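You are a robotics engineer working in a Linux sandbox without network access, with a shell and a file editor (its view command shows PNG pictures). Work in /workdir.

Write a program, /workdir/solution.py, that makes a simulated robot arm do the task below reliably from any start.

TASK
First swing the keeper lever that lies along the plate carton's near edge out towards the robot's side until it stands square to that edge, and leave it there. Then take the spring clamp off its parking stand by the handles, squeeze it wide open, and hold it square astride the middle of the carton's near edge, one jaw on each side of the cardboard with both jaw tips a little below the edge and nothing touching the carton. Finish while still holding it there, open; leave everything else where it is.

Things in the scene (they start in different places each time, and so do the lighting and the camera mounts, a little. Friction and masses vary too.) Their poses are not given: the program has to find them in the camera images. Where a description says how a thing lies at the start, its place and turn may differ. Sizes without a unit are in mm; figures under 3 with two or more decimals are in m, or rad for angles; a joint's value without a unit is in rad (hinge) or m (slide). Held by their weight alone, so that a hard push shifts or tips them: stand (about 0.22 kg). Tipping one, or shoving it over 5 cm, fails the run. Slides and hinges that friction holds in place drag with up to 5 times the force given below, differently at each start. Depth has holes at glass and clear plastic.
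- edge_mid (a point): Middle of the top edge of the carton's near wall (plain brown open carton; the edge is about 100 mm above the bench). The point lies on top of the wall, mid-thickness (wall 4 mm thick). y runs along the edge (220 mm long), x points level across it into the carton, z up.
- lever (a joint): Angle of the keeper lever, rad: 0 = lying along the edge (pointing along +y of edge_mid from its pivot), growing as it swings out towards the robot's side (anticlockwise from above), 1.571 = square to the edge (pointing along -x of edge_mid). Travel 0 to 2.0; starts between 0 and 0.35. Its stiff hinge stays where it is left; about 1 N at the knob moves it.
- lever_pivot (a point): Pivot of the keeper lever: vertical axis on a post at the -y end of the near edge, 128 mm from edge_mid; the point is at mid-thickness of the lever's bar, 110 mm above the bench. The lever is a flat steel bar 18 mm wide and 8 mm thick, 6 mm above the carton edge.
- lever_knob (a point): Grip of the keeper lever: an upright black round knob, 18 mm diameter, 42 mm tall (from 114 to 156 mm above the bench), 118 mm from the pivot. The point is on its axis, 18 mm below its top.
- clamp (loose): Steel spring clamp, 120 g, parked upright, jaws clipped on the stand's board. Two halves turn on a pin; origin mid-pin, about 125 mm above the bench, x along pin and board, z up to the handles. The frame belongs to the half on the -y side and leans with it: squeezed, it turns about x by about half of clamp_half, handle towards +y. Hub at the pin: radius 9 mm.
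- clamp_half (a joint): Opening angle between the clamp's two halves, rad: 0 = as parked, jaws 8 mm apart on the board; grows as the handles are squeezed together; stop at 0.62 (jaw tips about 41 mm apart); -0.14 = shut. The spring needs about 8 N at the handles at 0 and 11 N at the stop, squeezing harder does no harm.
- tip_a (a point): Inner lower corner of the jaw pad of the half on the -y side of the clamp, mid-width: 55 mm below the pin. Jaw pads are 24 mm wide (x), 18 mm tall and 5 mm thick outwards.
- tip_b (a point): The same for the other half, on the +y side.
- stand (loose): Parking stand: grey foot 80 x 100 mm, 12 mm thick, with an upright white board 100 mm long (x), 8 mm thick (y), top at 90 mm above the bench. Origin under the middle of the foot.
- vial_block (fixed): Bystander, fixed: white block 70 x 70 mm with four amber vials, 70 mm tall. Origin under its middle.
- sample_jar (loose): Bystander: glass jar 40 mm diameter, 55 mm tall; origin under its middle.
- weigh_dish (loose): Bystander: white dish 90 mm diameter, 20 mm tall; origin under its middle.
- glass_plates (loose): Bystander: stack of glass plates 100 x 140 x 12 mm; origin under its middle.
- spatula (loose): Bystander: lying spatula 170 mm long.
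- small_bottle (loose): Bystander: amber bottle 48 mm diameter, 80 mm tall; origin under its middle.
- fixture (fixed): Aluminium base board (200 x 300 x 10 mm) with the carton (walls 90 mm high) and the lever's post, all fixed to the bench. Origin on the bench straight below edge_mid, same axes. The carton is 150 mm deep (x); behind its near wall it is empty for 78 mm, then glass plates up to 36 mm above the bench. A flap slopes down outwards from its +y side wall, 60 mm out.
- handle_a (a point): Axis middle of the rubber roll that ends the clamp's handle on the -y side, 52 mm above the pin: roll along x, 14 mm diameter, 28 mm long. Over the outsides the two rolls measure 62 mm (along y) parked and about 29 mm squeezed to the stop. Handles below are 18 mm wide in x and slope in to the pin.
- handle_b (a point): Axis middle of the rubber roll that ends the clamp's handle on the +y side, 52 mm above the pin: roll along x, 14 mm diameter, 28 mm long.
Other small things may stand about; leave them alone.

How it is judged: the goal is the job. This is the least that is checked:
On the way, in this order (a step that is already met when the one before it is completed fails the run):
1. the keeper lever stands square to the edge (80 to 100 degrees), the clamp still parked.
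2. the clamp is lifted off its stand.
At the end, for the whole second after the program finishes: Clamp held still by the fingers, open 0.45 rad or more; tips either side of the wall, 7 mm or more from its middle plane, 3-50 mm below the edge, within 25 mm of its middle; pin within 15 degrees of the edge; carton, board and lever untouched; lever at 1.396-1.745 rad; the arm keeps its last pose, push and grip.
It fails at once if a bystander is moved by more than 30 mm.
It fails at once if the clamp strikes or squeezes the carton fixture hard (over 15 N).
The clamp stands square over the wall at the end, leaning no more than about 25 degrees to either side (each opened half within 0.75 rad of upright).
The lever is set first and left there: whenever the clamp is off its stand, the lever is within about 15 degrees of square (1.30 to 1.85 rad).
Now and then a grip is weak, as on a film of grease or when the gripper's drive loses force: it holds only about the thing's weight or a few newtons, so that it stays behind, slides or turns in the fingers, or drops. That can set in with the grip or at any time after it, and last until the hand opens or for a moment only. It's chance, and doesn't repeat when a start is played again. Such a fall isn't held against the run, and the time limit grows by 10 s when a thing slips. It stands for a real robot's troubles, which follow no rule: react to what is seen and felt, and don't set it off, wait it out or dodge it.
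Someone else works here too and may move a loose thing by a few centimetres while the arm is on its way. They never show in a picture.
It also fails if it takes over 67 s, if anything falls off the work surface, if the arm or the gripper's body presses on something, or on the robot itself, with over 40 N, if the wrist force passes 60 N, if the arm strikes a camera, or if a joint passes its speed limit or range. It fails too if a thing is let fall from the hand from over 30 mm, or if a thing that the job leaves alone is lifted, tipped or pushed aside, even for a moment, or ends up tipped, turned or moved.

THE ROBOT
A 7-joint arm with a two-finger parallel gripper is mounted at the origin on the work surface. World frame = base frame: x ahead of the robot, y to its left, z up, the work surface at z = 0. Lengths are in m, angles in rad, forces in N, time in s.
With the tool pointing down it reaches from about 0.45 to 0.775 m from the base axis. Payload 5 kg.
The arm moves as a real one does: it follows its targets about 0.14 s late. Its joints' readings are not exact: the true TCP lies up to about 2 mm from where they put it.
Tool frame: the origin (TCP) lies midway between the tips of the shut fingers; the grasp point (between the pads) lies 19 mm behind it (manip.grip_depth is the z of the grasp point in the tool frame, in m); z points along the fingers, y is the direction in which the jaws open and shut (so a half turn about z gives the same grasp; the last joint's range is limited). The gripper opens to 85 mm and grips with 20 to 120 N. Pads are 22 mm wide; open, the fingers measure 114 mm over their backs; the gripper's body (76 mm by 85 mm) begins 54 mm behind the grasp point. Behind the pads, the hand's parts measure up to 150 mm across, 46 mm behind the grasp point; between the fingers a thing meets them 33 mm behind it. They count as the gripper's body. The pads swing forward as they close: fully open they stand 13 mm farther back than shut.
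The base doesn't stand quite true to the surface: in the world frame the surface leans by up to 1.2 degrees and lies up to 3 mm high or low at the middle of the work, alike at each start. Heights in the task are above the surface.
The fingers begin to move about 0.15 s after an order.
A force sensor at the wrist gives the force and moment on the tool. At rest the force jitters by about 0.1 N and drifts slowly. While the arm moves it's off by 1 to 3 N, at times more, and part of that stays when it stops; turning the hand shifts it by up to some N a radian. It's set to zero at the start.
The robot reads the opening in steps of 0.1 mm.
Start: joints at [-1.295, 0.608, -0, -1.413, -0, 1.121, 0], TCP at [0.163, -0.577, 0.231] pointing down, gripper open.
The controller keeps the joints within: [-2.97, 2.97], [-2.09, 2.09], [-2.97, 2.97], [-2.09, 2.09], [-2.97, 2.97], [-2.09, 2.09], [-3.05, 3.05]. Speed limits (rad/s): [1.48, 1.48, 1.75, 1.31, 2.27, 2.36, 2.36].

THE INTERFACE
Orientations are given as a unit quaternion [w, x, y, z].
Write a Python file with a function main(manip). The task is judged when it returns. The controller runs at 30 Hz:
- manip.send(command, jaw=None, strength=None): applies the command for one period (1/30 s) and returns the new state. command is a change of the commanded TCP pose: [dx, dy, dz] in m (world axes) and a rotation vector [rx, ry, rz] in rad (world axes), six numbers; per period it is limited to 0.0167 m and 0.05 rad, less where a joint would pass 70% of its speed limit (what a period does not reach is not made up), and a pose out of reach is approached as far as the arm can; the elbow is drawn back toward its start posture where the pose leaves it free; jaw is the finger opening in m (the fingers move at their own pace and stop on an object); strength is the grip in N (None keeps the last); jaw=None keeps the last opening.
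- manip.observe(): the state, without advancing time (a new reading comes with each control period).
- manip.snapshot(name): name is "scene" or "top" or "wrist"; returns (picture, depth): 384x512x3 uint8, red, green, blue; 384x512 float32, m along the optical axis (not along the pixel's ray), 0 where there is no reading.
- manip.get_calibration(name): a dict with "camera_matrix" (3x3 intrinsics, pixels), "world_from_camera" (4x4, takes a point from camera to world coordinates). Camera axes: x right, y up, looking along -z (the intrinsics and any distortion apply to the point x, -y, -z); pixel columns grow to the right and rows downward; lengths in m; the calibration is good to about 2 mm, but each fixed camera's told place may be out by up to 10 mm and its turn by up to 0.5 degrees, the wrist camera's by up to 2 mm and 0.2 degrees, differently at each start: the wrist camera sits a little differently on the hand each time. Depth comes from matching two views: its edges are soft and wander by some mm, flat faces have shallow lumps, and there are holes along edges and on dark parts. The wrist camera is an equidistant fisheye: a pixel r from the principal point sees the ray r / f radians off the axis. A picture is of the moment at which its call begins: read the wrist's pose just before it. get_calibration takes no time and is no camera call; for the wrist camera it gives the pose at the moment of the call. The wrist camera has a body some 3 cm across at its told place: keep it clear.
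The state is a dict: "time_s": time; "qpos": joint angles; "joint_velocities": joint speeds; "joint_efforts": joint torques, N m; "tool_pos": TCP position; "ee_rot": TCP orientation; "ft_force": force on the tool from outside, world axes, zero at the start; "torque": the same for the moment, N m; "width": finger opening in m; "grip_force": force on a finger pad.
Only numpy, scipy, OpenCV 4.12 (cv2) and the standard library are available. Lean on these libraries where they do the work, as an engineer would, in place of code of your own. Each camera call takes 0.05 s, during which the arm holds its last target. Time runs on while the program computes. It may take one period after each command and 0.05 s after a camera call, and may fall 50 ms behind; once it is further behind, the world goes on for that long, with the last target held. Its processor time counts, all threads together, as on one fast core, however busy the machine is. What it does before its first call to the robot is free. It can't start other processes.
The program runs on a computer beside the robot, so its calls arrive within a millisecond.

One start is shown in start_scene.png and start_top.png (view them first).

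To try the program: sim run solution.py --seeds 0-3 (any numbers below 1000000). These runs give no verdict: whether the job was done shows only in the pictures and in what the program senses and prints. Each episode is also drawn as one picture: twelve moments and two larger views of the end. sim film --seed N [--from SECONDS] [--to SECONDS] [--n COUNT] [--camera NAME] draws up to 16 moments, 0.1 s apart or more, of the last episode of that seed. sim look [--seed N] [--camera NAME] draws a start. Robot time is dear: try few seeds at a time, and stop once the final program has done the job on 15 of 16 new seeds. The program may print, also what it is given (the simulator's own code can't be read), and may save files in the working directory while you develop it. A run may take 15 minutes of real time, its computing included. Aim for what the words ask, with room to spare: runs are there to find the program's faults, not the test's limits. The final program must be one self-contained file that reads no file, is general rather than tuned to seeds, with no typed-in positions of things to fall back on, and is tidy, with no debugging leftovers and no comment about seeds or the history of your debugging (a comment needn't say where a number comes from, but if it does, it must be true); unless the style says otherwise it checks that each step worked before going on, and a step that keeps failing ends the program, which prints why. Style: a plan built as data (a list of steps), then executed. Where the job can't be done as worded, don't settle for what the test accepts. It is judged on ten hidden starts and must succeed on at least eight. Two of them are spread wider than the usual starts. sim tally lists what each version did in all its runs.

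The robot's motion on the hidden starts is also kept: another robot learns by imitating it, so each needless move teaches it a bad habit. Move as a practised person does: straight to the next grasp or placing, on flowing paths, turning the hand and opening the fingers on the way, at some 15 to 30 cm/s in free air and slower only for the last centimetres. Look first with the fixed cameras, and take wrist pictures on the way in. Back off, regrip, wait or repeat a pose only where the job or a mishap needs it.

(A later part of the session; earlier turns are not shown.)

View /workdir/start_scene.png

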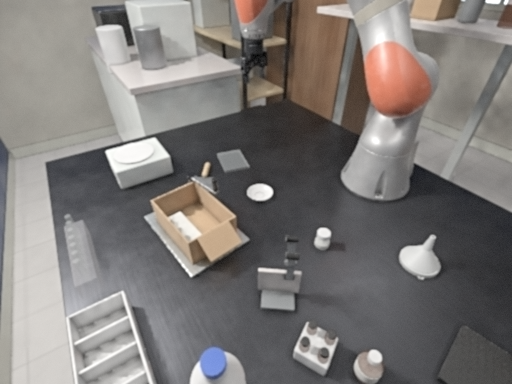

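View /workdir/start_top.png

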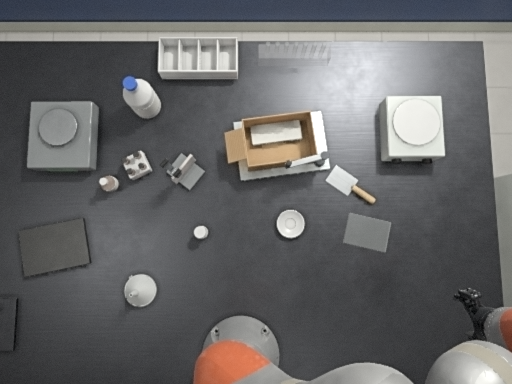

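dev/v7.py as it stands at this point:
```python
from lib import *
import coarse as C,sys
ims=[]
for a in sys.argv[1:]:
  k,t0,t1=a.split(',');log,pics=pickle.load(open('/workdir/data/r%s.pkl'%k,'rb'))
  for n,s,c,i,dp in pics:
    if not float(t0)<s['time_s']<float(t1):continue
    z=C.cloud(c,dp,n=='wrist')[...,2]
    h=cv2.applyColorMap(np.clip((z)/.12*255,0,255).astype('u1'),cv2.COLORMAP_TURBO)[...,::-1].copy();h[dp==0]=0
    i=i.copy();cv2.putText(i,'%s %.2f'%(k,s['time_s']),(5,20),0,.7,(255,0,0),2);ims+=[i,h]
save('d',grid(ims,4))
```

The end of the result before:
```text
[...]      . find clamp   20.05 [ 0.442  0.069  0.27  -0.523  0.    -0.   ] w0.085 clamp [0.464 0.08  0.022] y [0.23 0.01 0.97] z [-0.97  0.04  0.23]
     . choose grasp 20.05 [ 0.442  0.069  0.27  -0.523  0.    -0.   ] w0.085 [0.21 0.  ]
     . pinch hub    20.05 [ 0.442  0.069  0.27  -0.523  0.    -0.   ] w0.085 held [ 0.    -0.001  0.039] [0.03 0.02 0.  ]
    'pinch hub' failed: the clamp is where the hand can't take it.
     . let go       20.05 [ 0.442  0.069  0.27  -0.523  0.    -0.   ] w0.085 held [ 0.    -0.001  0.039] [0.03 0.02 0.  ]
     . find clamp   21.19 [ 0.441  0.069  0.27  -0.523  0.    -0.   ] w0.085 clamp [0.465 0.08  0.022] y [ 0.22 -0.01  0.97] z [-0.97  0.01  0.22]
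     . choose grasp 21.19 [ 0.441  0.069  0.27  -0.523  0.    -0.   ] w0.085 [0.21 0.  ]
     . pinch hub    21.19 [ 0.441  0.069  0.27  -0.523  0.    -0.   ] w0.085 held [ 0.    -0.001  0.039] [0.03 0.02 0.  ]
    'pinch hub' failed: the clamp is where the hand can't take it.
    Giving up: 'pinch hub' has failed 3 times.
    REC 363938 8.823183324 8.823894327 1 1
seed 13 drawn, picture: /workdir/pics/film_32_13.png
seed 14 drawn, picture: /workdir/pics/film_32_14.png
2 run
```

```bash
cd /workdir/dev; python3 v7.py 367526,12,16 363938,12,19; python3 -m cProfile -s cumtime t4.py 363938,12,19 | head -60 | cut -c1-150
```

View /workdir/pics/d.png

```text
363938 12.1667
      0.34 [ 0.648 -0.11   0.036] [-0.06 -0.55  0.83] [-0.14 -0.82 -0.56]
  -> None 1.92
363938 14.6667
      0.33 [ 0.614 -0.14   0.028] [-0.02  0.27  0.96] [-0.14  0.95 -0.27]
  -> None 1.95
363938 17.6417
      0.78 [0.465 0.08  0.023] [ 0.22 -0.    0.98] [-0.97  0.03  0.22]
  -> [0.4649 0.0801 0.0225] 1.42
363938 18.8083
      0.8 [0.464 0.08  0.022] [0.24 0.02 0.97] [-0.97  0.05  0.24]
  -> [0.4642 0.0796 0.0224] 1.45
         953121 function calls (934895 primitive calls) in 6.421 seconds

   Ordered by: cumulative time

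   ncalls  tottime  percall  cumtime  percall filename:lineno(function)
    529/1    0.004    0.000    6.422    6.422 {built-in method builtins.exec}
        1    0.003    0.003    6.422    6.422 t4.py:1(<module>)
        4    0.099    0.025    5.400    1.350 solution.py:422(find_lost_clamp)
       16    0.045    0.003    4.128    0.258 solution.py:394(footprint_matches)
      576    3.898    0.007    3.898    0.007 {filter2D}
       72    0.003    0.000    1.290    0.018 __init__.py:1(<module>)
       28    0.000    0.000    1.107    0.040 t4.py:3(r)
       28    0.097    0.003    1.104    0.039 solution.py:378(refit_clamp)
       57    0.006    0.000    0.696    0.012 solution.py:320(fit_clamp)
       57    0.001    0.000    0.684    0.012 solution.py:197(robust_fit)
       57    0.001    0.000    0.683    0.012 _util.py:684(inner)
       57    0.005    0.000    0.681    0.012 least_squares.py:266(least_squares)
       57    0.001    0.000    0.571    0.010 trf.py:113(trf)
       57    0.010    0.000    0.570    0.010 trf.py:415(trf_no_bounds)
    650/1    0.003    0.000    0.530    0.530 <frozen importlib._bootstrap>:1349(_find_and_load)
    648/1    0.002    0.000    0.530    0.530 <frozen importlib._bootstrap>:1304(_find_and_load_unlocked)
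    621/1    0.002    0.000    0.529    0.529 <frozen importlib._bootstrap>:911(_load_unlocked)
    508/1    0.001    0.000    0.529    0.529 <frozen importlib._bootstrap_external>:1017(exec_module)
   1532/3    0.002    0.000    0.529    0.176 <frozen importlib._bootstrap>:480(_call_with_frames_removed)
        1    0.000    0.000    0.529    0.529 rp.py:1(<module>)
     2772    0.296    0.000    0.523    0.000 solution.py:171(clamp_distance)
     2714    0.004    0.000    0.470    0.000 _differentiable_functions.py:413(__call__)
      387    0.007    0.000    0.468    0.001 _numdiff.py:278(approx_derivative)
     2714    0.002    0.000    0.462    0.000 least_squares.py:262(__call__)
     2714    0.004    0.000    0.460    0.000 solution.py:199(<lambda>)
     2714    0.025    0.000    0.456    0.000 solution.py:329(gaps)
      387    0.011    0.000    0.434    0.001 _numdiff.py:663(_dense_difference)
     2310    0.007    0.000    0.417    0.000 _numdiff.py:871(__call__)
      387    0.001    0.000    0.410    0.001 _differentiable_functions.py:739(jac)
      387    0.001    0.000    0.406    0.001 _differentiable_functions.py:702(_update_jac)
      330    0.002    0.000    0.404    0.001 _differentiable_functions.py:438(__call__)
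  527/180    0.001    0.000    0.403    0.002 <frozen importlib._bootstrap>:1398(_handle_fromlist)
        1    0.000    0.000    0.395    0.395 solution.py:1(<module>)
   511/81    0.001    0.000    0.353    0.004 {built-in method builtins.__import__}
       12    0.085    0.007    0.327    0.027 solution.py:575(wrist_view)
    28/25    0.000    0.000    0.323    0.013 __init__.py:71(import_module)
    28/25    0.000    0.000    0.323    0.013 <frozen importlib._bootstrap>:1383(_gcd_import)
7367/5355    0.003    0.000    0.303    0.000 {built-in method builtins.hasattr}
      6/3    0.000    0.000    0.301    0.100 __init__.py:129(__getattr__)
        2    0.000    0.000    0.298    0.149 _support_alternative_backends.py:1(<module>)
    15779    0.262    0.000    0.262    0.000 {method 'reduce' of 'numpy.ufunc' objects}
       15    0.208    0.014    0.220    0.015 solution.py:216(view)
        1    0.001    0.001    0.162    0.162 rp.py:11(start)
```

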